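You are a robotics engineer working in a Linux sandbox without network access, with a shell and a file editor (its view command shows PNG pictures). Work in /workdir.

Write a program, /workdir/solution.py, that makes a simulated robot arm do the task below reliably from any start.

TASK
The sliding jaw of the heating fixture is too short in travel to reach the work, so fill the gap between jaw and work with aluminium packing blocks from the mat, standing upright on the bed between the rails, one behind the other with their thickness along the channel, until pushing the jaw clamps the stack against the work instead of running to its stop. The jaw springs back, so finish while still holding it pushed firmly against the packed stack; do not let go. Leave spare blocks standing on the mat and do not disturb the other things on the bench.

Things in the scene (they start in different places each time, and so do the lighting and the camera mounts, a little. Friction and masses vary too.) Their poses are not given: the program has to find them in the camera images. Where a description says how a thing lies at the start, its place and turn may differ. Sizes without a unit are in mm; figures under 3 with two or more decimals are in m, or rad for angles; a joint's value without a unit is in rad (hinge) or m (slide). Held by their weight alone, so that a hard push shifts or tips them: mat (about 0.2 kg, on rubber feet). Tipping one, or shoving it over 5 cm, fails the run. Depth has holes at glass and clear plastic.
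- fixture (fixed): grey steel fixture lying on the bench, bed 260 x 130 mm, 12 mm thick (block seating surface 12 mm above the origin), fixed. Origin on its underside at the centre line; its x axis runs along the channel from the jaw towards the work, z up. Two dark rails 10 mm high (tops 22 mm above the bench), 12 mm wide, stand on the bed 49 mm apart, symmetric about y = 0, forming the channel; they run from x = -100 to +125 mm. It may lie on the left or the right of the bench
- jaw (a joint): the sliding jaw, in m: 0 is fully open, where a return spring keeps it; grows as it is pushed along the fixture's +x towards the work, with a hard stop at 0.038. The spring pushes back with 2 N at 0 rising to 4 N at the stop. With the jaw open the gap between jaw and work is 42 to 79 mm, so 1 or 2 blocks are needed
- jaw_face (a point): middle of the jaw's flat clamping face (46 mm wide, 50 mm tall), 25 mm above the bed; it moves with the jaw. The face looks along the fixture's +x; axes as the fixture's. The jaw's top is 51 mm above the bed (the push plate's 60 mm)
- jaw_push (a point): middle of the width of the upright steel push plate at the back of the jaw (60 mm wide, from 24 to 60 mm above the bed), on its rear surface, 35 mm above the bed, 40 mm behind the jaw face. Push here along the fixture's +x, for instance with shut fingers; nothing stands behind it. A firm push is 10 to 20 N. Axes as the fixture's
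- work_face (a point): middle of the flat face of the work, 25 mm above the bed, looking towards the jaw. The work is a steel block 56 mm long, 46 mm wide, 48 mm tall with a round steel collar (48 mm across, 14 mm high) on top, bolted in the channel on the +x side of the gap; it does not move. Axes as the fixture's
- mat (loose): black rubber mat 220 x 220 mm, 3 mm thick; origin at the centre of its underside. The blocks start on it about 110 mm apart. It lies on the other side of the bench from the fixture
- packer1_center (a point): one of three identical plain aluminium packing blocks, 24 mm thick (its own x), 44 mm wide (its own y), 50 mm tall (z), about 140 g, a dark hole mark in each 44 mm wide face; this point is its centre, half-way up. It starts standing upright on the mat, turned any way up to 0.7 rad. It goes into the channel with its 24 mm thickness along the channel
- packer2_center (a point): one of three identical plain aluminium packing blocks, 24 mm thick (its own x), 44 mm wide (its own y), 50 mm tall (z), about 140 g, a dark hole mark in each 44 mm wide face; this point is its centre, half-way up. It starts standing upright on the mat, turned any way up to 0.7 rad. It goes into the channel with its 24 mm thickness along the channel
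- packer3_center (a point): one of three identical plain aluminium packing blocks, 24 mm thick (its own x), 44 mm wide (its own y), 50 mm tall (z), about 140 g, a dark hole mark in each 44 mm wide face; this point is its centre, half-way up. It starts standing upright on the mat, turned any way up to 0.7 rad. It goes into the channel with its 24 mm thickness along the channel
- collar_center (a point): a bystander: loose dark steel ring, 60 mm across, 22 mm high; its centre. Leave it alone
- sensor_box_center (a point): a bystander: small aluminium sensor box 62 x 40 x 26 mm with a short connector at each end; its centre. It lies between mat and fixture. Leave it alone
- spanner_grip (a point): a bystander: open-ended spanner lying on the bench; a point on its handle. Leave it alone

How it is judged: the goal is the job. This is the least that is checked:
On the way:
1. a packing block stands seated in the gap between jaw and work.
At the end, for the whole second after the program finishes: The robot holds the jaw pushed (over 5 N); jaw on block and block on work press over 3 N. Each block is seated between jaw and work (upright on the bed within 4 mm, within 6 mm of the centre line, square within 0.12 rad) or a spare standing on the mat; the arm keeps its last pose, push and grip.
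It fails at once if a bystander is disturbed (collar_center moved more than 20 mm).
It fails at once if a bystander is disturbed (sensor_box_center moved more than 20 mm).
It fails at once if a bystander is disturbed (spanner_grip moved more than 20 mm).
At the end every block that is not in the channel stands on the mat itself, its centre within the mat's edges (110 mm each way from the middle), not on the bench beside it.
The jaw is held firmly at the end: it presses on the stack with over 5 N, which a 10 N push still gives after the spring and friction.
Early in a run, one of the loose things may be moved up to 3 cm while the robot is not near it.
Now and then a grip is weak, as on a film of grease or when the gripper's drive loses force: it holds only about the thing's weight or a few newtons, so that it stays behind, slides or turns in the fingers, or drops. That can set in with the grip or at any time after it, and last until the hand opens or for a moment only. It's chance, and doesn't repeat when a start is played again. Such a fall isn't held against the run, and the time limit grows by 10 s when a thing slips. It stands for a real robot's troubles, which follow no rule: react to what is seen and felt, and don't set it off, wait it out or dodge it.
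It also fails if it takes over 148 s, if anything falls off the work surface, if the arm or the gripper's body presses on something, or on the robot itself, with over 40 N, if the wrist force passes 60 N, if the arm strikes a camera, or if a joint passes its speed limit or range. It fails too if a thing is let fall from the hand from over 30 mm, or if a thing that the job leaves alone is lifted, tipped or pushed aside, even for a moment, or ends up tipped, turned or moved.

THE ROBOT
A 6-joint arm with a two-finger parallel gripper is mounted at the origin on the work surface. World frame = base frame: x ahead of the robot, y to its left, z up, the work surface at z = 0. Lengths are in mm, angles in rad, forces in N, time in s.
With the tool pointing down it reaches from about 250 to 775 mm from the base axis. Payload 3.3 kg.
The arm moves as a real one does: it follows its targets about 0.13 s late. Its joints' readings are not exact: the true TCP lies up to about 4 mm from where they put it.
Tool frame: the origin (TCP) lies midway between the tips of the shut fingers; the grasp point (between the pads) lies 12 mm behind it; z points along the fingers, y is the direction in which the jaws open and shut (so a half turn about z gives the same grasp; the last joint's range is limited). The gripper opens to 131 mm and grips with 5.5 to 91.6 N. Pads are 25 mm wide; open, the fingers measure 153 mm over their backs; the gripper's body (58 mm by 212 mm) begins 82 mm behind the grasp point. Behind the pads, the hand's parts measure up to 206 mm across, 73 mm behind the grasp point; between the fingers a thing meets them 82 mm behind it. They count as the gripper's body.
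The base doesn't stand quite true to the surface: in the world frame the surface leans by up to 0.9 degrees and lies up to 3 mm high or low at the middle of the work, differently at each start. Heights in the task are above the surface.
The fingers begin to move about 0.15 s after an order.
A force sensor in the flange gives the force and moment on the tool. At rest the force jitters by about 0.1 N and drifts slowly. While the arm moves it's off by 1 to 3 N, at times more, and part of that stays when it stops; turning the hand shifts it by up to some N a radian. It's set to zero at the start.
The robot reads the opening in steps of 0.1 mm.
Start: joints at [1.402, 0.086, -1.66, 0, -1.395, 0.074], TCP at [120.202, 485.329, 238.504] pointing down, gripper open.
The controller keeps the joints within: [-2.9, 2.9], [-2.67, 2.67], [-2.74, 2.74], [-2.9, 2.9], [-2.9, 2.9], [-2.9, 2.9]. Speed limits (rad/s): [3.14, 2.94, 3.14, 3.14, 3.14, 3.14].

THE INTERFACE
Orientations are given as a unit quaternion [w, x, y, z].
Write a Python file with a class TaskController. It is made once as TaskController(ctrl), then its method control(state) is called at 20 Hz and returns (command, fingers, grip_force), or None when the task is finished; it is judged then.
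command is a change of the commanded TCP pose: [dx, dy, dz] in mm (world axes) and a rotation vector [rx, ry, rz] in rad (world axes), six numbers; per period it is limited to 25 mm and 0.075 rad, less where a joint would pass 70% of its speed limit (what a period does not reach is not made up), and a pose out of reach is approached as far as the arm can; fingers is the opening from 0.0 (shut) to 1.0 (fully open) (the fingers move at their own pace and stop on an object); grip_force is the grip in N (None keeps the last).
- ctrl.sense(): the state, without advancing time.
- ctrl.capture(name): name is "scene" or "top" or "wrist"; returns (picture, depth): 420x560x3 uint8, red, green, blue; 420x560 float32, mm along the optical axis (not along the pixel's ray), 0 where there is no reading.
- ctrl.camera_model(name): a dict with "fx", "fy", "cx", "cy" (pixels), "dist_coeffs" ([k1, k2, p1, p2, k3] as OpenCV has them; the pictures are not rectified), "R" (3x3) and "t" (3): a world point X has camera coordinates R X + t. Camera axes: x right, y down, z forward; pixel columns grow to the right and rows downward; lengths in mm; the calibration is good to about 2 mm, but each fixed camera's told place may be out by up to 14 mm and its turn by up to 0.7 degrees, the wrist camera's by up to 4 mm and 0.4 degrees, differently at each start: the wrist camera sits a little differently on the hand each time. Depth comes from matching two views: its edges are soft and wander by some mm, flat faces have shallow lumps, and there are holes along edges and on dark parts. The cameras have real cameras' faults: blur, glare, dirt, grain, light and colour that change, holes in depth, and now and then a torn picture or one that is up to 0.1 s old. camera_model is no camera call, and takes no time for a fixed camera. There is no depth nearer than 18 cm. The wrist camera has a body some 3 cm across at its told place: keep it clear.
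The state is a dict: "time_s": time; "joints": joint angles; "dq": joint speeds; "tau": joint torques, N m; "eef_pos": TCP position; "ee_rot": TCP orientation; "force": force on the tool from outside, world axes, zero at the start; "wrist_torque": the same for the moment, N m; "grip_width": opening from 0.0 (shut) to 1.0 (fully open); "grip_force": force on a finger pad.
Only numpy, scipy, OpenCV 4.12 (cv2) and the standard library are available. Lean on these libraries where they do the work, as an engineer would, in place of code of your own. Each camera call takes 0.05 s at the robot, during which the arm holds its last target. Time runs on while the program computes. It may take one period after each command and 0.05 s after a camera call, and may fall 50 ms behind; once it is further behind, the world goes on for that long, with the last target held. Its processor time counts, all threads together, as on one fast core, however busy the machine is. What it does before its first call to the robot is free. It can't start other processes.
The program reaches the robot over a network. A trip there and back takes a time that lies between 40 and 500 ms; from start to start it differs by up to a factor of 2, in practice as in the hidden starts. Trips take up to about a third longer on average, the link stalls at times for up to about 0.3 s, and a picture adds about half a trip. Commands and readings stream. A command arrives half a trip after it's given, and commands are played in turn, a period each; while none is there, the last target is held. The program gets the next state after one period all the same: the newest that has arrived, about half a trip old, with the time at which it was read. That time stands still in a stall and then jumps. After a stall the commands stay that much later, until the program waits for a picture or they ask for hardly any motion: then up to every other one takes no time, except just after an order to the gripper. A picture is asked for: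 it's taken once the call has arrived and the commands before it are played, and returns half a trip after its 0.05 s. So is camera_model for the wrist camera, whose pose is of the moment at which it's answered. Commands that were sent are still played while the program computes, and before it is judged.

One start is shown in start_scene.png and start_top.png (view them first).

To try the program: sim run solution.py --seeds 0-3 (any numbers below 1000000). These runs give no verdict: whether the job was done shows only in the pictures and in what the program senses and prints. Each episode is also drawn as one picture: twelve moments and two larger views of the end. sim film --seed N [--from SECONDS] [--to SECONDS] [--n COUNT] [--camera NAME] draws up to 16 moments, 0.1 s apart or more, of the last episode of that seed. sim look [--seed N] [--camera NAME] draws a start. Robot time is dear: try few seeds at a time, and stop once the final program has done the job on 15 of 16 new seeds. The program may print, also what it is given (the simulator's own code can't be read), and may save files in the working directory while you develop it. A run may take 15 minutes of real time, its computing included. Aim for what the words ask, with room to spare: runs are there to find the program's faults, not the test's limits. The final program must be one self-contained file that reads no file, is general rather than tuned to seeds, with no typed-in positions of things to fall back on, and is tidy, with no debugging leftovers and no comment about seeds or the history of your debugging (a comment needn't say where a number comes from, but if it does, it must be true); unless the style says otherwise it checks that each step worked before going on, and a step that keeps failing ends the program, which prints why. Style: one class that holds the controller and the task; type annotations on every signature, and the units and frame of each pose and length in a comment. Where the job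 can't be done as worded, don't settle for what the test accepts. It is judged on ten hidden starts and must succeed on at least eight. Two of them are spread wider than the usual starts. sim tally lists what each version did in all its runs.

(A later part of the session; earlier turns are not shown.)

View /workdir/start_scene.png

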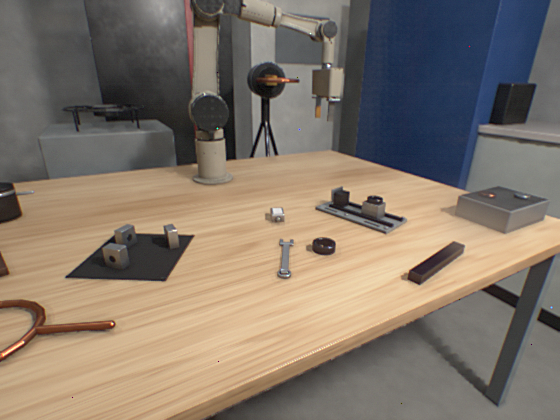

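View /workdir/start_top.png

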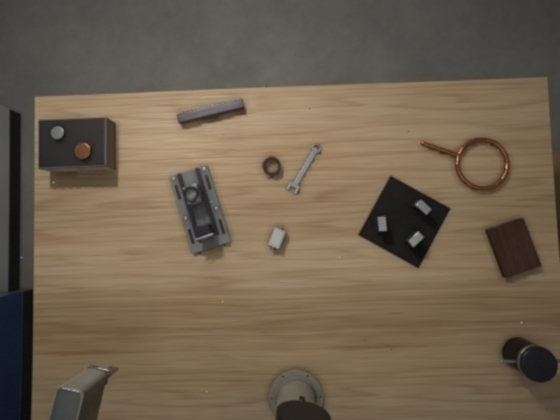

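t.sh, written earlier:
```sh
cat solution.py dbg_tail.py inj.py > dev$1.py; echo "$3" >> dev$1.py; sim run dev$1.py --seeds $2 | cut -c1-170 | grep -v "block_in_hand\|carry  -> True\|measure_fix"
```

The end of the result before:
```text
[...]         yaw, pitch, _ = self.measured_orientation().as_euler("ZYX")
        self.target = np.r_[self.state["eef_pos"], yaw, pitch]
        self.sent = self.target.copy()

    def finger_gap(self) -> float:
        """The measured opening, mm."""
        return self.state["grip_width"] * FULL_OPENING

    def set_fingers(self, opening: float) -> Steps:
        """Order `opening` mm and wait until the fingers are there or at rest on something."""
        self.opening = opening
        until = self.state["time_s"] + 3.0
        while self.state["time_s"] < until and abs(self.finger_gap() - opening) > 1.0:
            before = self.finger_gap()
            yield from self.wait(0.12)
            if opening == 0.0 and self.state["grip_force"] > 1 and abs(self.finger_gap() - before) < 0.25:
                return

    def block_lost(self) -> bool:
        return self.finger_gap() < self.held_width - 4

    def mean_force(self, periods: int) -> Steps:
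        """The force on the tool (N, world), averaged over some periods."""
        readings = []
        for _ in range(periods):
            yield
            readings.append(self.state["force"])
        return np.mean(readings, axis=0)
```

```bash
cd /workdir; sim run solution.py --seeds 100-107 | tee o1; cat > mont.py <<'E'
import sys,re,cv2,numpy as np
ims=[]
for s,f in re.findall(r'seed (\d+) drawn, picture: (\S+)',open(sys.argv[1]).read()):
    im=cv2.resize(cv2.imread(f)[675:],None,fx=.8,fy=.8,interpolation=cv2.INTER_AREA); cv2.putText(im,s,(5,50),0,1,(0,0,255),2); ims.append(im)
if len(ims)%2: ims.append(ims[0]*0)
cv2.imwrite('m.png',np.vstack([np.hstack(ims[i:i+2]) for i in range(0,len(ims),2)]))
E
python3 mont.py o1
```

View /workdir/m.png

```text
seed 100: ran (56.28 s, 0.62 s of it while the program computed)
  peaks (forces smoothed over 0.04 s; joint_speed as a share of its limit): {'wrist_N': 28.23, 'joint_speed': 0.44}
  printed:
    Gap 48.7 mm: 1 block(s) needed
    The block stayed behind
    Block 1 is seated
    Clamped: 13.3 N after 24.9 mm of travel (24.7 mm expected)
seed 101: ran (46.2 s, 0.79 s of it while the program computed)
  peaks (forces smoothed over 0.04 s; joint_speed as a share of its limit): {'wrist_N': 14.98, 'joint_speed': 0.44}
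  printed:
    Gap 50.0 mm: 1 block(s) needed
    Block 1 is seated
    Clamped: 13.4 N after 25.6 mm of travel (26.0 mm expected)
seed 102: ran (45.11 s, 0.32 s of it while the program computed)
  peaks (forces smoothed over 0.04 s; joint_speed as a share of its limit): {'wrist_N': 14.52, 'joint_speed': 0.44}
  printed:
    Gap 50.9 mm: 1 block(s) needed
    Block 1 is seated
    Clamped: 13.1 N after 26.8 mm of travel (26.9 mm expected)
seed 103: ran (76.18 s, 0.42 s of it while the program computed)
  peaks (forces smoothed over 0.04 s; joint_speed as a share of its limit): {'wrist_N': 14.1, 'joint_speed': 0.44}
  printed:
    Gap 58.0 mm: 2 block(s) needed
    Block 1 is seated
    Block 2 is seated
    Clamped: 13.2 N after 10.0 mm of travel (10.0 mm expected)
seed 104: ran (63.27 s, 0.64 s of it while the program computed)
  peaks (forces smoothed over 0.04 s; joint_speed as a share of its limit): {'wrist_N': 14.28, 'joint_speed': 0.44}
  printed:
    Gap 72.6 mm: 2 block(s) needed
    Block 1 is seated
    Block 2 is seated
    Clamped: 13.9 N after 24.6 mm of travel (24.6 mm expected)
seed 105: ran (45.6 s, 0.62 s of it while the program computed)
  peaks (forces smoothed over 0.04 s; joint_speed as a share of its limit): {'wrist_N': 23.18, 'joint_speed': 0.44}
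  printed:
    Gap 52.3 mm: 1 block(s) needed
    Block 1 is seated
    Clamped: 14.0 N after 28.4 mm of travel (28.3 mm expected)
seed 106: ran (43.1 s, 0.32 s of it while the program computed)
  peaks (forces smoothed over 0.04 s; joint_speed as a share of its limit): {'wrist_N': 14.81, 'joint_speed': 0.44}
  printed:
    Gap 43.9 mm: 1 block(s) needed
    Block 1 is seated
    Clamped: 13.5 N after 19.7 mm of travel (19.9 mm expected)
seed 107: ran (72.83 s, 0.46 s of it while the program computed)
  peaks (forces smoothed over 0.04 s; joint_speed as a share of its limit): {'wrist_N': 14.87, 'joint_speed': 0.44}
  printed:
    Gap 71.8 mm: 2 block(s) needed
    Block 1 is seated
    Block 2 is seated
    Clamped: 13.3 N after 24.1 mm of travel (23.8 mm expected)
seed 100 drawn, picture: /workdir/pics/film_36_100.png
seed 101 drawn, picture: /workdir/pics/film_36_101.png
seed 102 drawn, picture: /workdir/pics/film_36_102.png
seed 103 drawn, picture: /workdir/pics/film_36_103.png
seed 104 drawn, picture: /workdir/pics/film_36_104.png
seed 105 drawn, picture: /workdir/pics/film_36_105.png
seed 106 drawn, picture: /workdir/pics/film_36_106.png
seed 107 drawn, picture: /workdir/pics/film_36_107.png
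8 run
```

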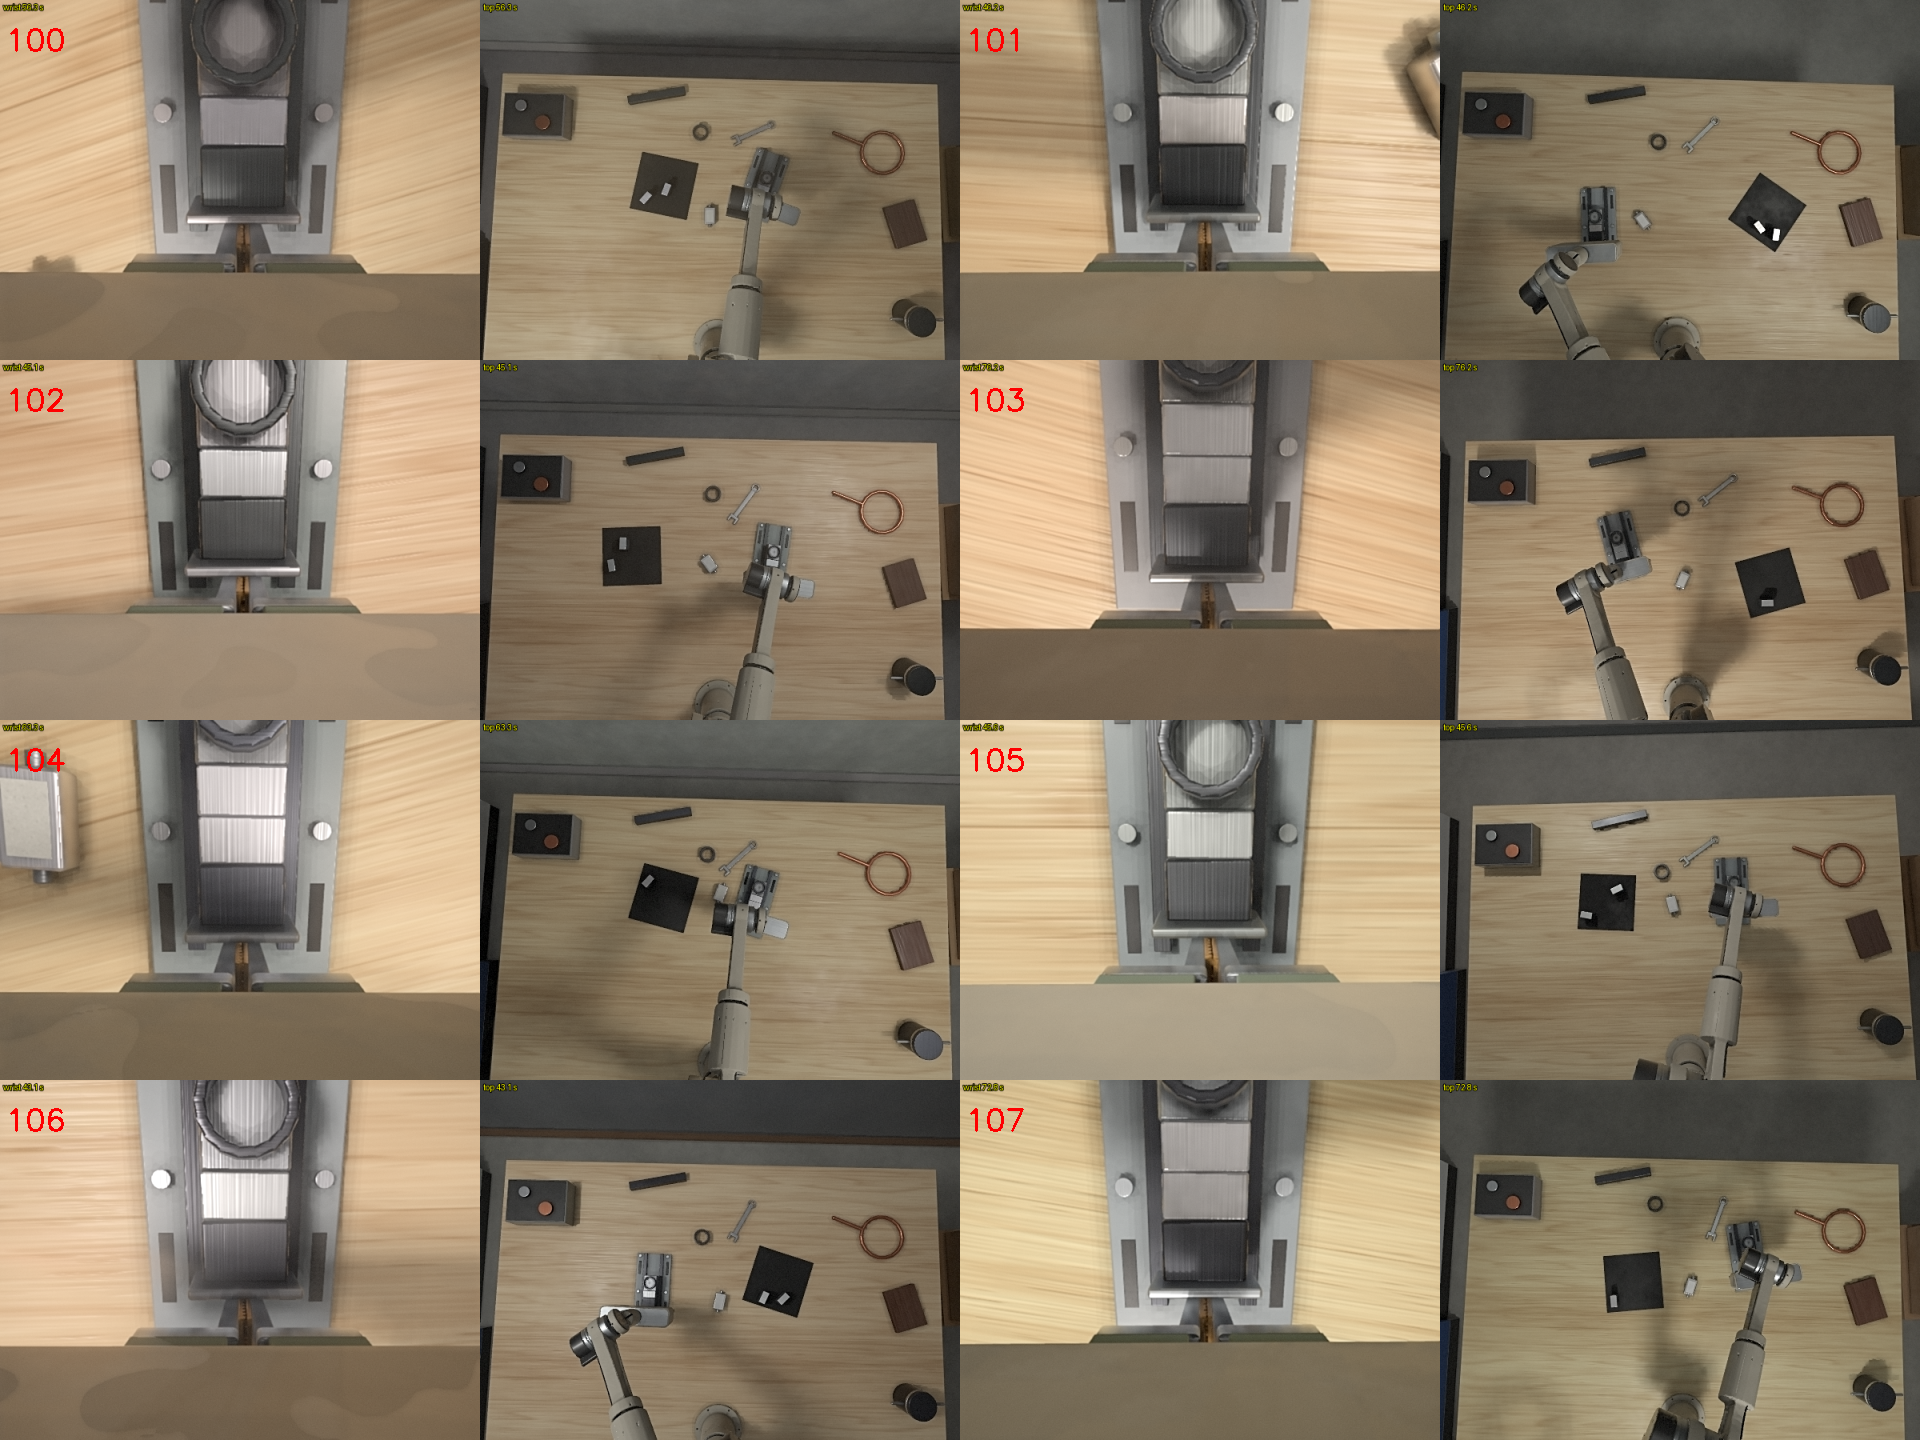

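```bash
cd /workdir; cat > inj.py <<'E'

def take_spare(self):
    P=np.array([c[:2] for c,_ in self.spares]); room=cKDTree(P).query(P,k=2)[0][:,1]; print('room',room)
    self.home=P[np.argmax(room)]+[0,0]; 
    self.home=None
    c,a=self.spares.pop(int(np.argmin(room)))
    return (yield from self.locate_block(c[:2],self.heading(a[:,0])))
Base.take_spare=take_spare
E
sh t.sh a 101 "" >oa & sh t.sh b 106 "" > ob; wait; cat oa ob
```

```text
seed 101: ran (44.93 s, 0.53 s of it while the program computed)
  peaks (forces smoothed over 0.04 s; joint_speed as a share of its limit): {'wrist_N': 15.3, 'joint_speed': 0.44}
  printed:
       fit [379.71 297.09   0.06  49.47] 0.58
       fit [378.99 301.94   0.06  50.25] 0.57
    [1.6-9.7] measure_fixture [379.35 299.52   0.06] mount [  73.92   -2.03 -183.5 ] w=131.0 gf=0.0
    Gap 49.9 mm: 1 block(s) needed
    room [111.33  65.16  65.16]
    [9.7-13.3] locate_block [ 428.31 -298.21   28.03] up=[ 0.   -0.01  1.  ] w=131.0 gf=0.0
       choose_grasp [[428.31, -298.21, 25.03, -0.89, 0.0], 1, 2, 0.0]
    [13.3-18.9] pick  -> True w=44.1 gf=14.0
    [24.6-30.4] lower  w=44.1 gf=14.0
    [32.2-34.3] inspect_channel [13. 35.] y=0.5 w=62.0 gf=0.0
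    Block 1 is seated
    Clamped: 13.6 N after 25.6 mm of travel (25.9 mm expected)
    [34.3-43.2] clamp  w=0.5 gf=6.7
    d/r_226971844.pk
seed 101 drawn, picture: /workdir/pics/film_38_101.png
1 run
seed 106: ran (45.06 s, 0.39 s of it while the program computed)
  peaks (forces smoothed over 0.04 s; joint_speed as a share of its limit): {'wrist_N': 14.64, 'joint_speed': 0.44}
  printed:
       fit [457.16 257.54  -0.03  43.9 ] 0.59
       fit [457.78 257.62  -0.03  43.98] 0.62
    [0.8-8.9] measure_fixture [457.47 257.58  -0.03] mount [  71.5    -1.67 -183.5 ] w=131.0 gf=0.0
    Gap 43.9 mm: 1 block(s) needed
    room [70.12 70.12 95.46]
    [8.9-13.8] locate_block [ 483.   -162.18   28.07] up=[0.   0.01 1.  ] w=131.0 gf=0.0
       choose_grasp [[483.0, -162.18, 25.07, 1.12, 0.0], 1, 2, 0.0]
    [13.8-19.4] pick  -> True w=44.0 gf=14.0
    [24.7-30.6] lower  w=44.0 gf=14.0
    [32.5-34.5] inspect_channel [10. 33.] y=-0.7 w=62.0 gf=0.0
    Block 1 is seated
    Clamped: 13.4 N after 19.6 mm of travel (19.9 mm expected)
    [34.5-43.4] clamp  w=0.5 gf=6.6
    d/r_226968267.pk
seed 106 drawn, picture: /workdir/pics/film_37_106.png
1 run
```

```bash
cd /workdir; cat > inj.py <<'E'

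_p=Base.pack_one_block
def pack(self,needed):
    if not getattr(self,'done',0):
        self.done=1
        b=yield from self.take_spare(); self.home=b[0][:2]
        yaw=self.easy_yaw(self.heading(b[1][:,0])+np.pi/2,b[0][:2])
        yield from self.pick(b,np.r_[b[0][:2],28,yaw,0],24)
        yield from self.carry(self.home,self.heading(self.home)+1.2); yield from self.tilt(0.9); yield from self.settle(1.5)
        yield from self.descend(36,30,8); yield from self.release()
        self.spares.append(b)
        def ts():
            self.spares.pop(); del self.take_spare
            return (yield from self.locate_block(b[0][:2],self.target[3]))
        self.take_spare=ts
    yield from _p(self,needed)
Base.pack_one_block=pack
E
sh t.sh a 3 ""
```

```bash
cd /workdir; sim run solution.py --seeds 108-115 | tee o2 | grep -v drawn; python3 mont.py o2
```

View /workdir/m.png

```text
seed 3: ran (87.08 s, 0.49 s of it while the program computed)
  peaks (forces smoothed over 0.04 s; joint_speed as a share of its limit): {'wrist_N': 14.69, 'joint_speed': 0.44}
  printed:
       fit [527.36 129.88   0.05  45.9 ] 0.57
       fit [527.87 131.12   0.05  46.44] 0.66
    [0.7-9.2] measure_fixture [527.61 130.5    0.05] mount [  72.08   -1.72 -183.51] w=131.0 gf=0.0
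    Gap 46.2 mm: 1 block(s) needed
    [9.2-13.8] locate_block [ 520.71 -203.25   27.94] up=[0.01 0.01 1.  ] w=131.0 gf=0.0
    [13.8-20.6] pick  -> True w=24.0 gf=13.8
    [31.3-33.3] locate_block [ 532.72 -189.63   24.95] up=[-0.68 -0.73 -0.  ] w=42.0 gf=0.0
       choose_grasp [[529.83, -192.73, 20.7, 0.82, 0.78], 0, 2, 1.57]
    [33.3-42.4] pick  -> True w=24.0 gf=13.9
    Taking the block to the mat to turn it
    [45.6-51.2] lower  w=24.0 gf=13.9
    [42.4-54.7] turn_on_mat  w=42.0 gf=0.0
    [54.7-56.7] locate_block [ 522.84 -200.35   27.95] up=[ 0.01 -0.01  1.  ] w=42.0 gf=0.0
       choose_grasp [[522.84, -200.35, 24.95, -0.75, 0.0], 1, 2, 0.0]
    [56.7-63.1] pick  -> True w=44.0 gf=13.9
    [67.2-72.7] lower  w=44.0 gf=13.9
    [74.4-76.5] inspect_channel [11. 34.] y=0.1 w=62.0 gf=0.0
    Block 1 is seated
    Clamped: 13.1 N after 21.7 mm of travel (22.2 mm expected)
    [76.5-85.3] clamp  w=0.5 gf=6.2
    d/r_227071447.pk
seed 3 drawn, picture: /workdir/pics/film_39_3.png
1 run
```

```text
seed 108: ran (81.16 s, 0.72 s of it while the program computed)
  peaks (forces smoothed over 0.04 s; joint_speed as a share of its limit): {'wrist_N': 16.67, 'joint_speed': 0.44}
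  printed:
    Gap 64.3 mm: 2 block(s) needed
    Block 1 is seated
    The block stayed behind
    Block 2 is seated
    Clamped: 13.3 N after 16.4 mm of travel (16.3 mm expected)
seed 109: ran (68.33 s, 0.43 s of it while the program computed)
  peaks (forces smoothed over 0.04 s; joint_speed as a share of its limit): {'wrist_N': 15.71, 'joint_speed': 0.44}
  printed:
    Gap 78.8 mm: 2 block(s) needed
    Block 1 is seated
    Block 2 is seated
    Clamped: 14.3 N after 30.6 mm of travel (30.8 mm expected)
seed 110: ran (48.54 s, 0.57 s of it while the program computed)
  peaks (forces smoothed over 0.04 s; joint_speed as a share of its limit): {'wrist_N': 15.16, 'joint_speed': 0.44}
  printed:
    Gap 58.0 mm: 1 block(s) needed
    Block 1 is seated
    Clamped: 14.1 N after 33.8 mm of travel (34.0 mm expected)
seed 111: ran (47.25 s, 0.81 s of it while the program computed)
  peaks (forces smoothed over 0.04 s; joint_speed as a share of its limit): {'wrist_N': 18.97, 'joint_speed': 0.44}
  printed:
    Gap 49.4 mm: 1 block(s) needed
    Block 1 is seated
    Clamped: 13.8 N after 25.4 mm of travel (25.4 mm expected)
seed 112: ran (76.85 s, 0.44 s of it while the program computed)
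  peaks (forces smoothed over 0.04 s; joint_speed as a share of its limit): {'wrist_N': 15.13, 'joint_speed': 0.44}
  printed:
    Gap 68.3 mm: 2 block(s) needed
    Block 1 is seated
    Block 2 is seated
    Clamped: 13.7 N after 20.2 mm of travel (20.3 mm expected)
seed 113: ran (76.18 s, 0.49 s of it while the program computed)
  peaks (forces smoothed over 0.04 s; joint_speed as a share of its limit): {'wrist_N': 21.16, 'joint_speed': 0.44}
  printed:
    Gap 67.5 mm: 2 block(s) needed
    Block 1 is seated
    Block 2 is seated
    Clamped: 13.5 N after 20.1 mm of travel (19.5 mm expected)
seed 114: ran (43.36 s, 0.5 s of it while the program computed)
  peaks (forces smoothed over 0.04 s; joint_speed as a share of its limit): {'wrist_N': 15.71, 'joint_speed': 0.44}
  printed:
    Gap 45.8 mm: 1 block(s) needed
    Block 1 is seated
    Clamped: 13.8 N after 21.7 mm of travel (21.8 mm expected)
seed 115: ran (67.24 s, 0.45 s of it while the program computed)
  peaks (forces smoothed over 0.04 s; joint_speed as a share of its limit): {'wrist_N': 26.7, 'joint_speed': 0.44}
  printed:
    Gap 58.1 mm: 2 block(s) needed
    Block 1 is seated
    Block 2 is seated
    Clamped: 13.3 N after 10.1 mm of travel (10.1 mm expected)
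8 run
```

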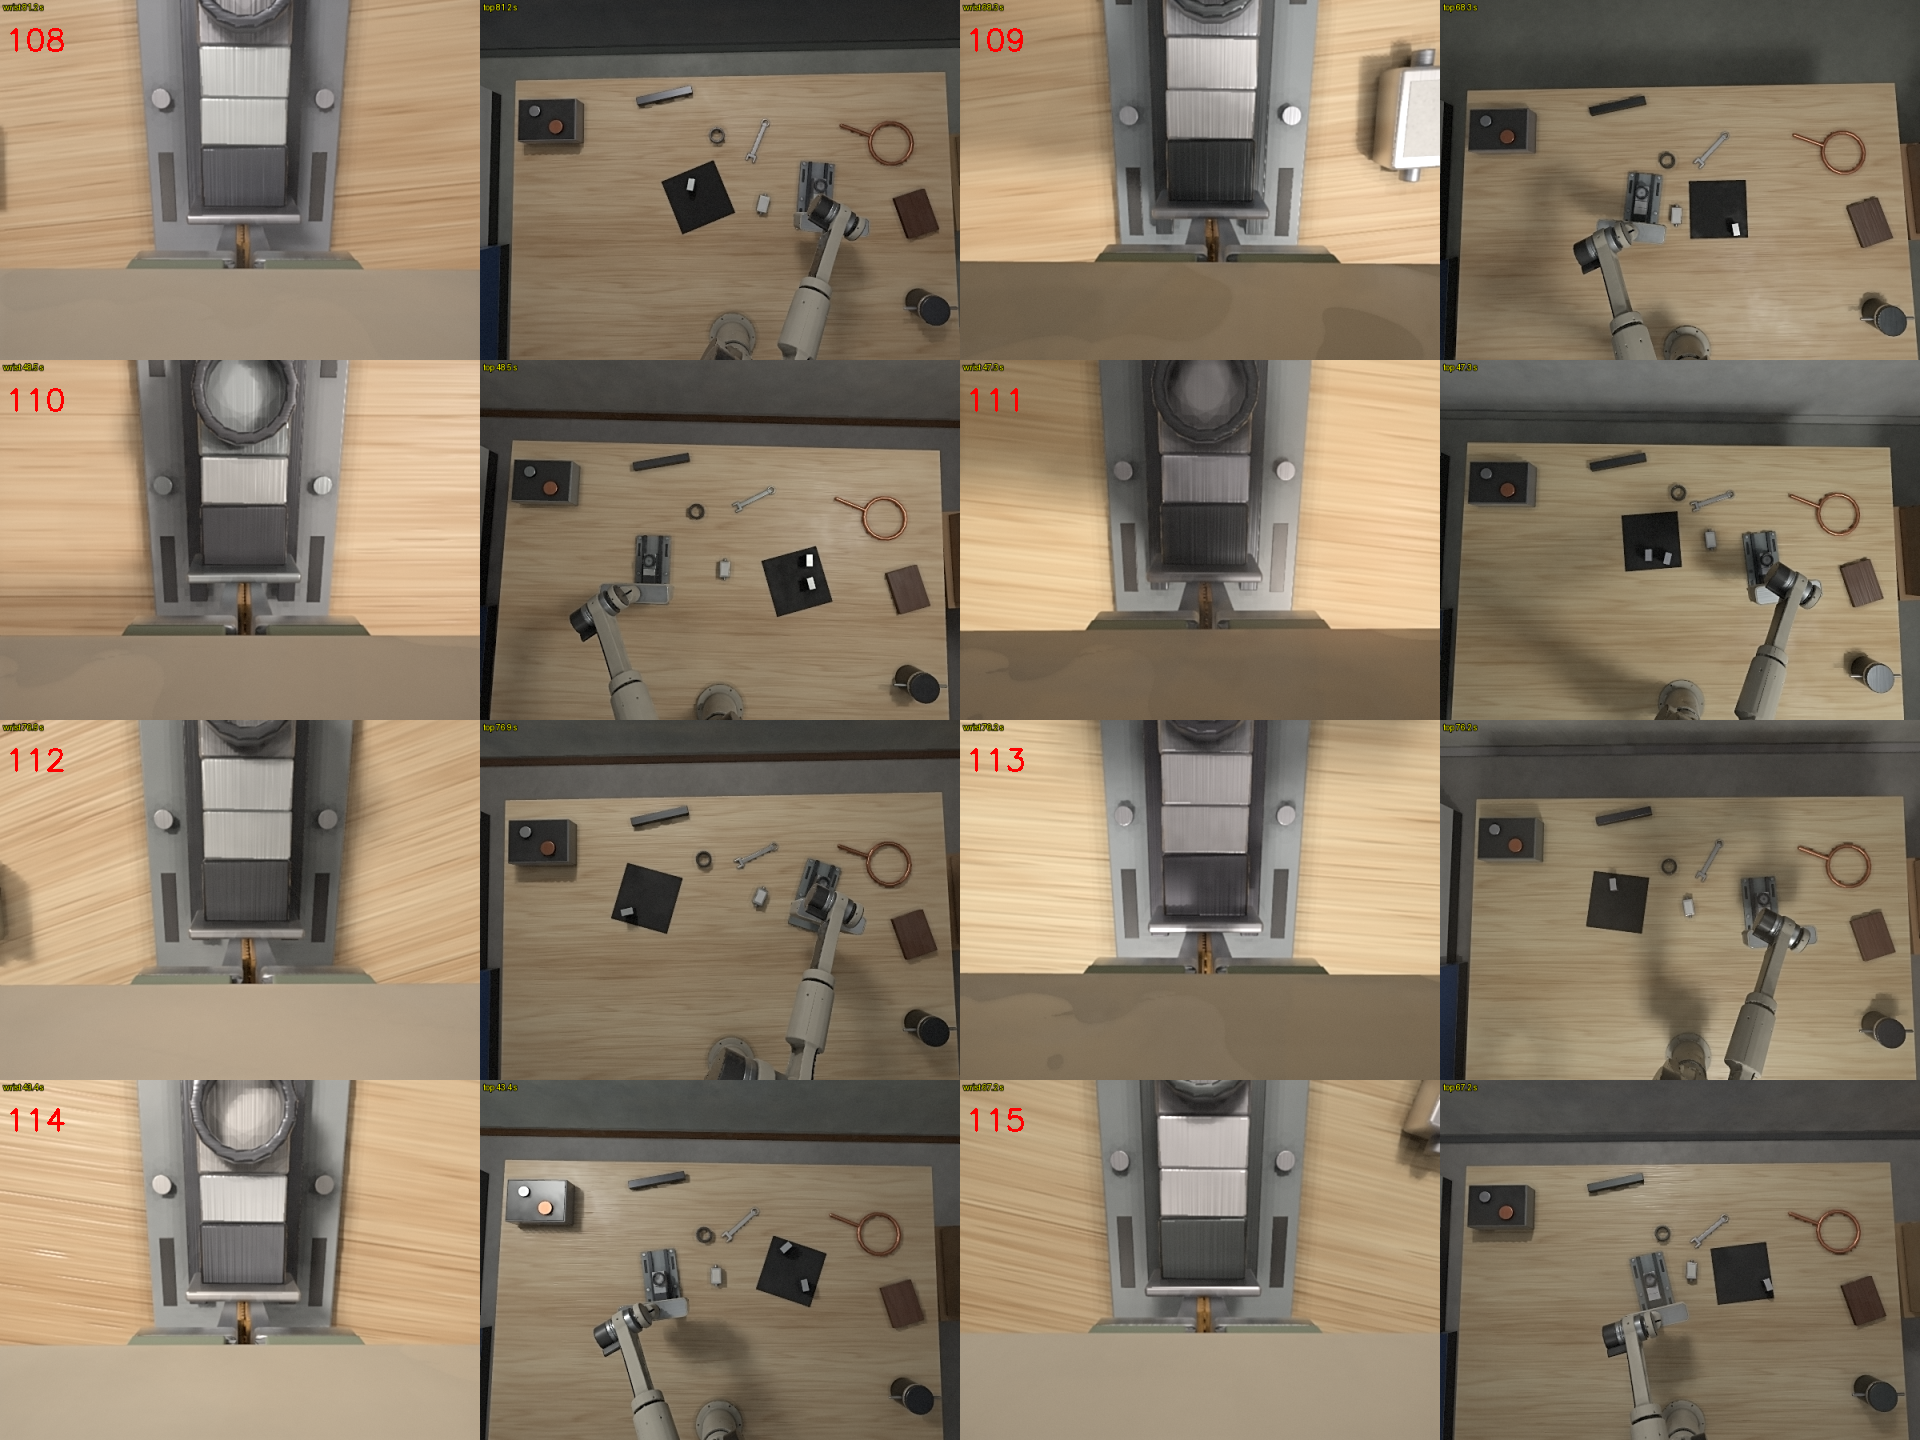

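```bash
cd /workdir; sim tally solution.py | tail -25; python3 - <<'E'
import ast,re
s=open('solution.py').read(); t=ast.parse(s)
print('classes',[n.name for n in ast.walk(t) if isinstance(n,ast.ClassDef)])
F=[n for n in ast.walk(t) if isinstance(n,ast.FunctionDef)]
print('unannotated',[f.name for f in F if f.returns is None or any(a.annotation is None and a.arg!='self' for a in f.args.args)])
print('unused',[n for n in [f.name for f in F]+re.findall(r'\b[A-Z_]{4,}\b',s) if len(re.findall(r'\b'+n+r'\b',s))<2])
print(re.findall(r'(?i)seed|debug|pickle|open\(',s))
E
mkdir -p scratch; mv dev*.py probe*.py v?.py vw.py ih.py inj.py kin.py lg.py off.py mont.py dbg_tail.py t.sh m*.png o1 o2 oa ob oc d scratch/; ls
```

```text
versions 1-5: 19 runs
version 6, dev.py: 1 runs, on seeds 3; peak wrist force 14 N, highest fall 5 mm, largest shift of a thing to be left alone 0 mm
version 7, dev.py: 1 runs, on seeds 6; peak wrist force 16 N, highest fall 3 mm, largest shift of a thing to be left alone 0 mm
version 8, deva.py: 1 runs, on seeds 11; peak wrist force 14 N, highest fall 52 mm, largest shift of a thing to be left alone 0 mm
version 9, devb.py: 1 runs, on seeds 12; peak wrist force 15 N, highest fall 2 mm, largest shift of a thing to be left alone 0 mm
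version 10, deva.py: 1 runs, on seeds 12; peak wrist force 28 N, highest fall 1 mm, largest shift of a thing to be left alone 0 mm
version 11, devb.py: 1 runs, on seeds 10; peak wrist force 31 N, highest fall 9 mm, largest shift of a thing to be left alone 0 mm
version 12, devc.py: 1 runs, on seeds 4; peak wrist force 29 N, highest fall 5 mm, largest shift of a thing to be left alone 0 mm
version 13, devb.py: 1 runs, on seeds 14; peak wrist force 15 N, highest fall 38 mm, largest shift of a thing to be left alone 0 mm
version 14, deva.py: 1 runs, on seeds 13; peak wrist force 30 N, highest fall 20 mm, largest shift of a thing to be left alone 0 mm
version 15, solution.py as it stands: 16 runs, on seeds 100-115; peak wrist force 28 N, highest fall 1 mm, largest shift of a thing to be left alone 0 mm
version 16, deva.py: 2 runs, on seeds 101,106; peak wrist force 15 N, highest fall 0 mm, largest shift of a thing to be left alone 0 mm
version 17, deva.py: 1 runs, on seeds 3; peak wrist force 15 N, highest fall 0 mm, largest shift of a thing to be left alone 0 mm
classes ['TaskController']
unannotated []
unused ['__init__', 'MORPH_CLOSE', 'MORPH_OPEN', 'TM_SQDIFF']
[]
pics
scratch
solution.py
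start_scene.png
start_top.png
mv: cannot stat 'vw.py': No such file or directory
```

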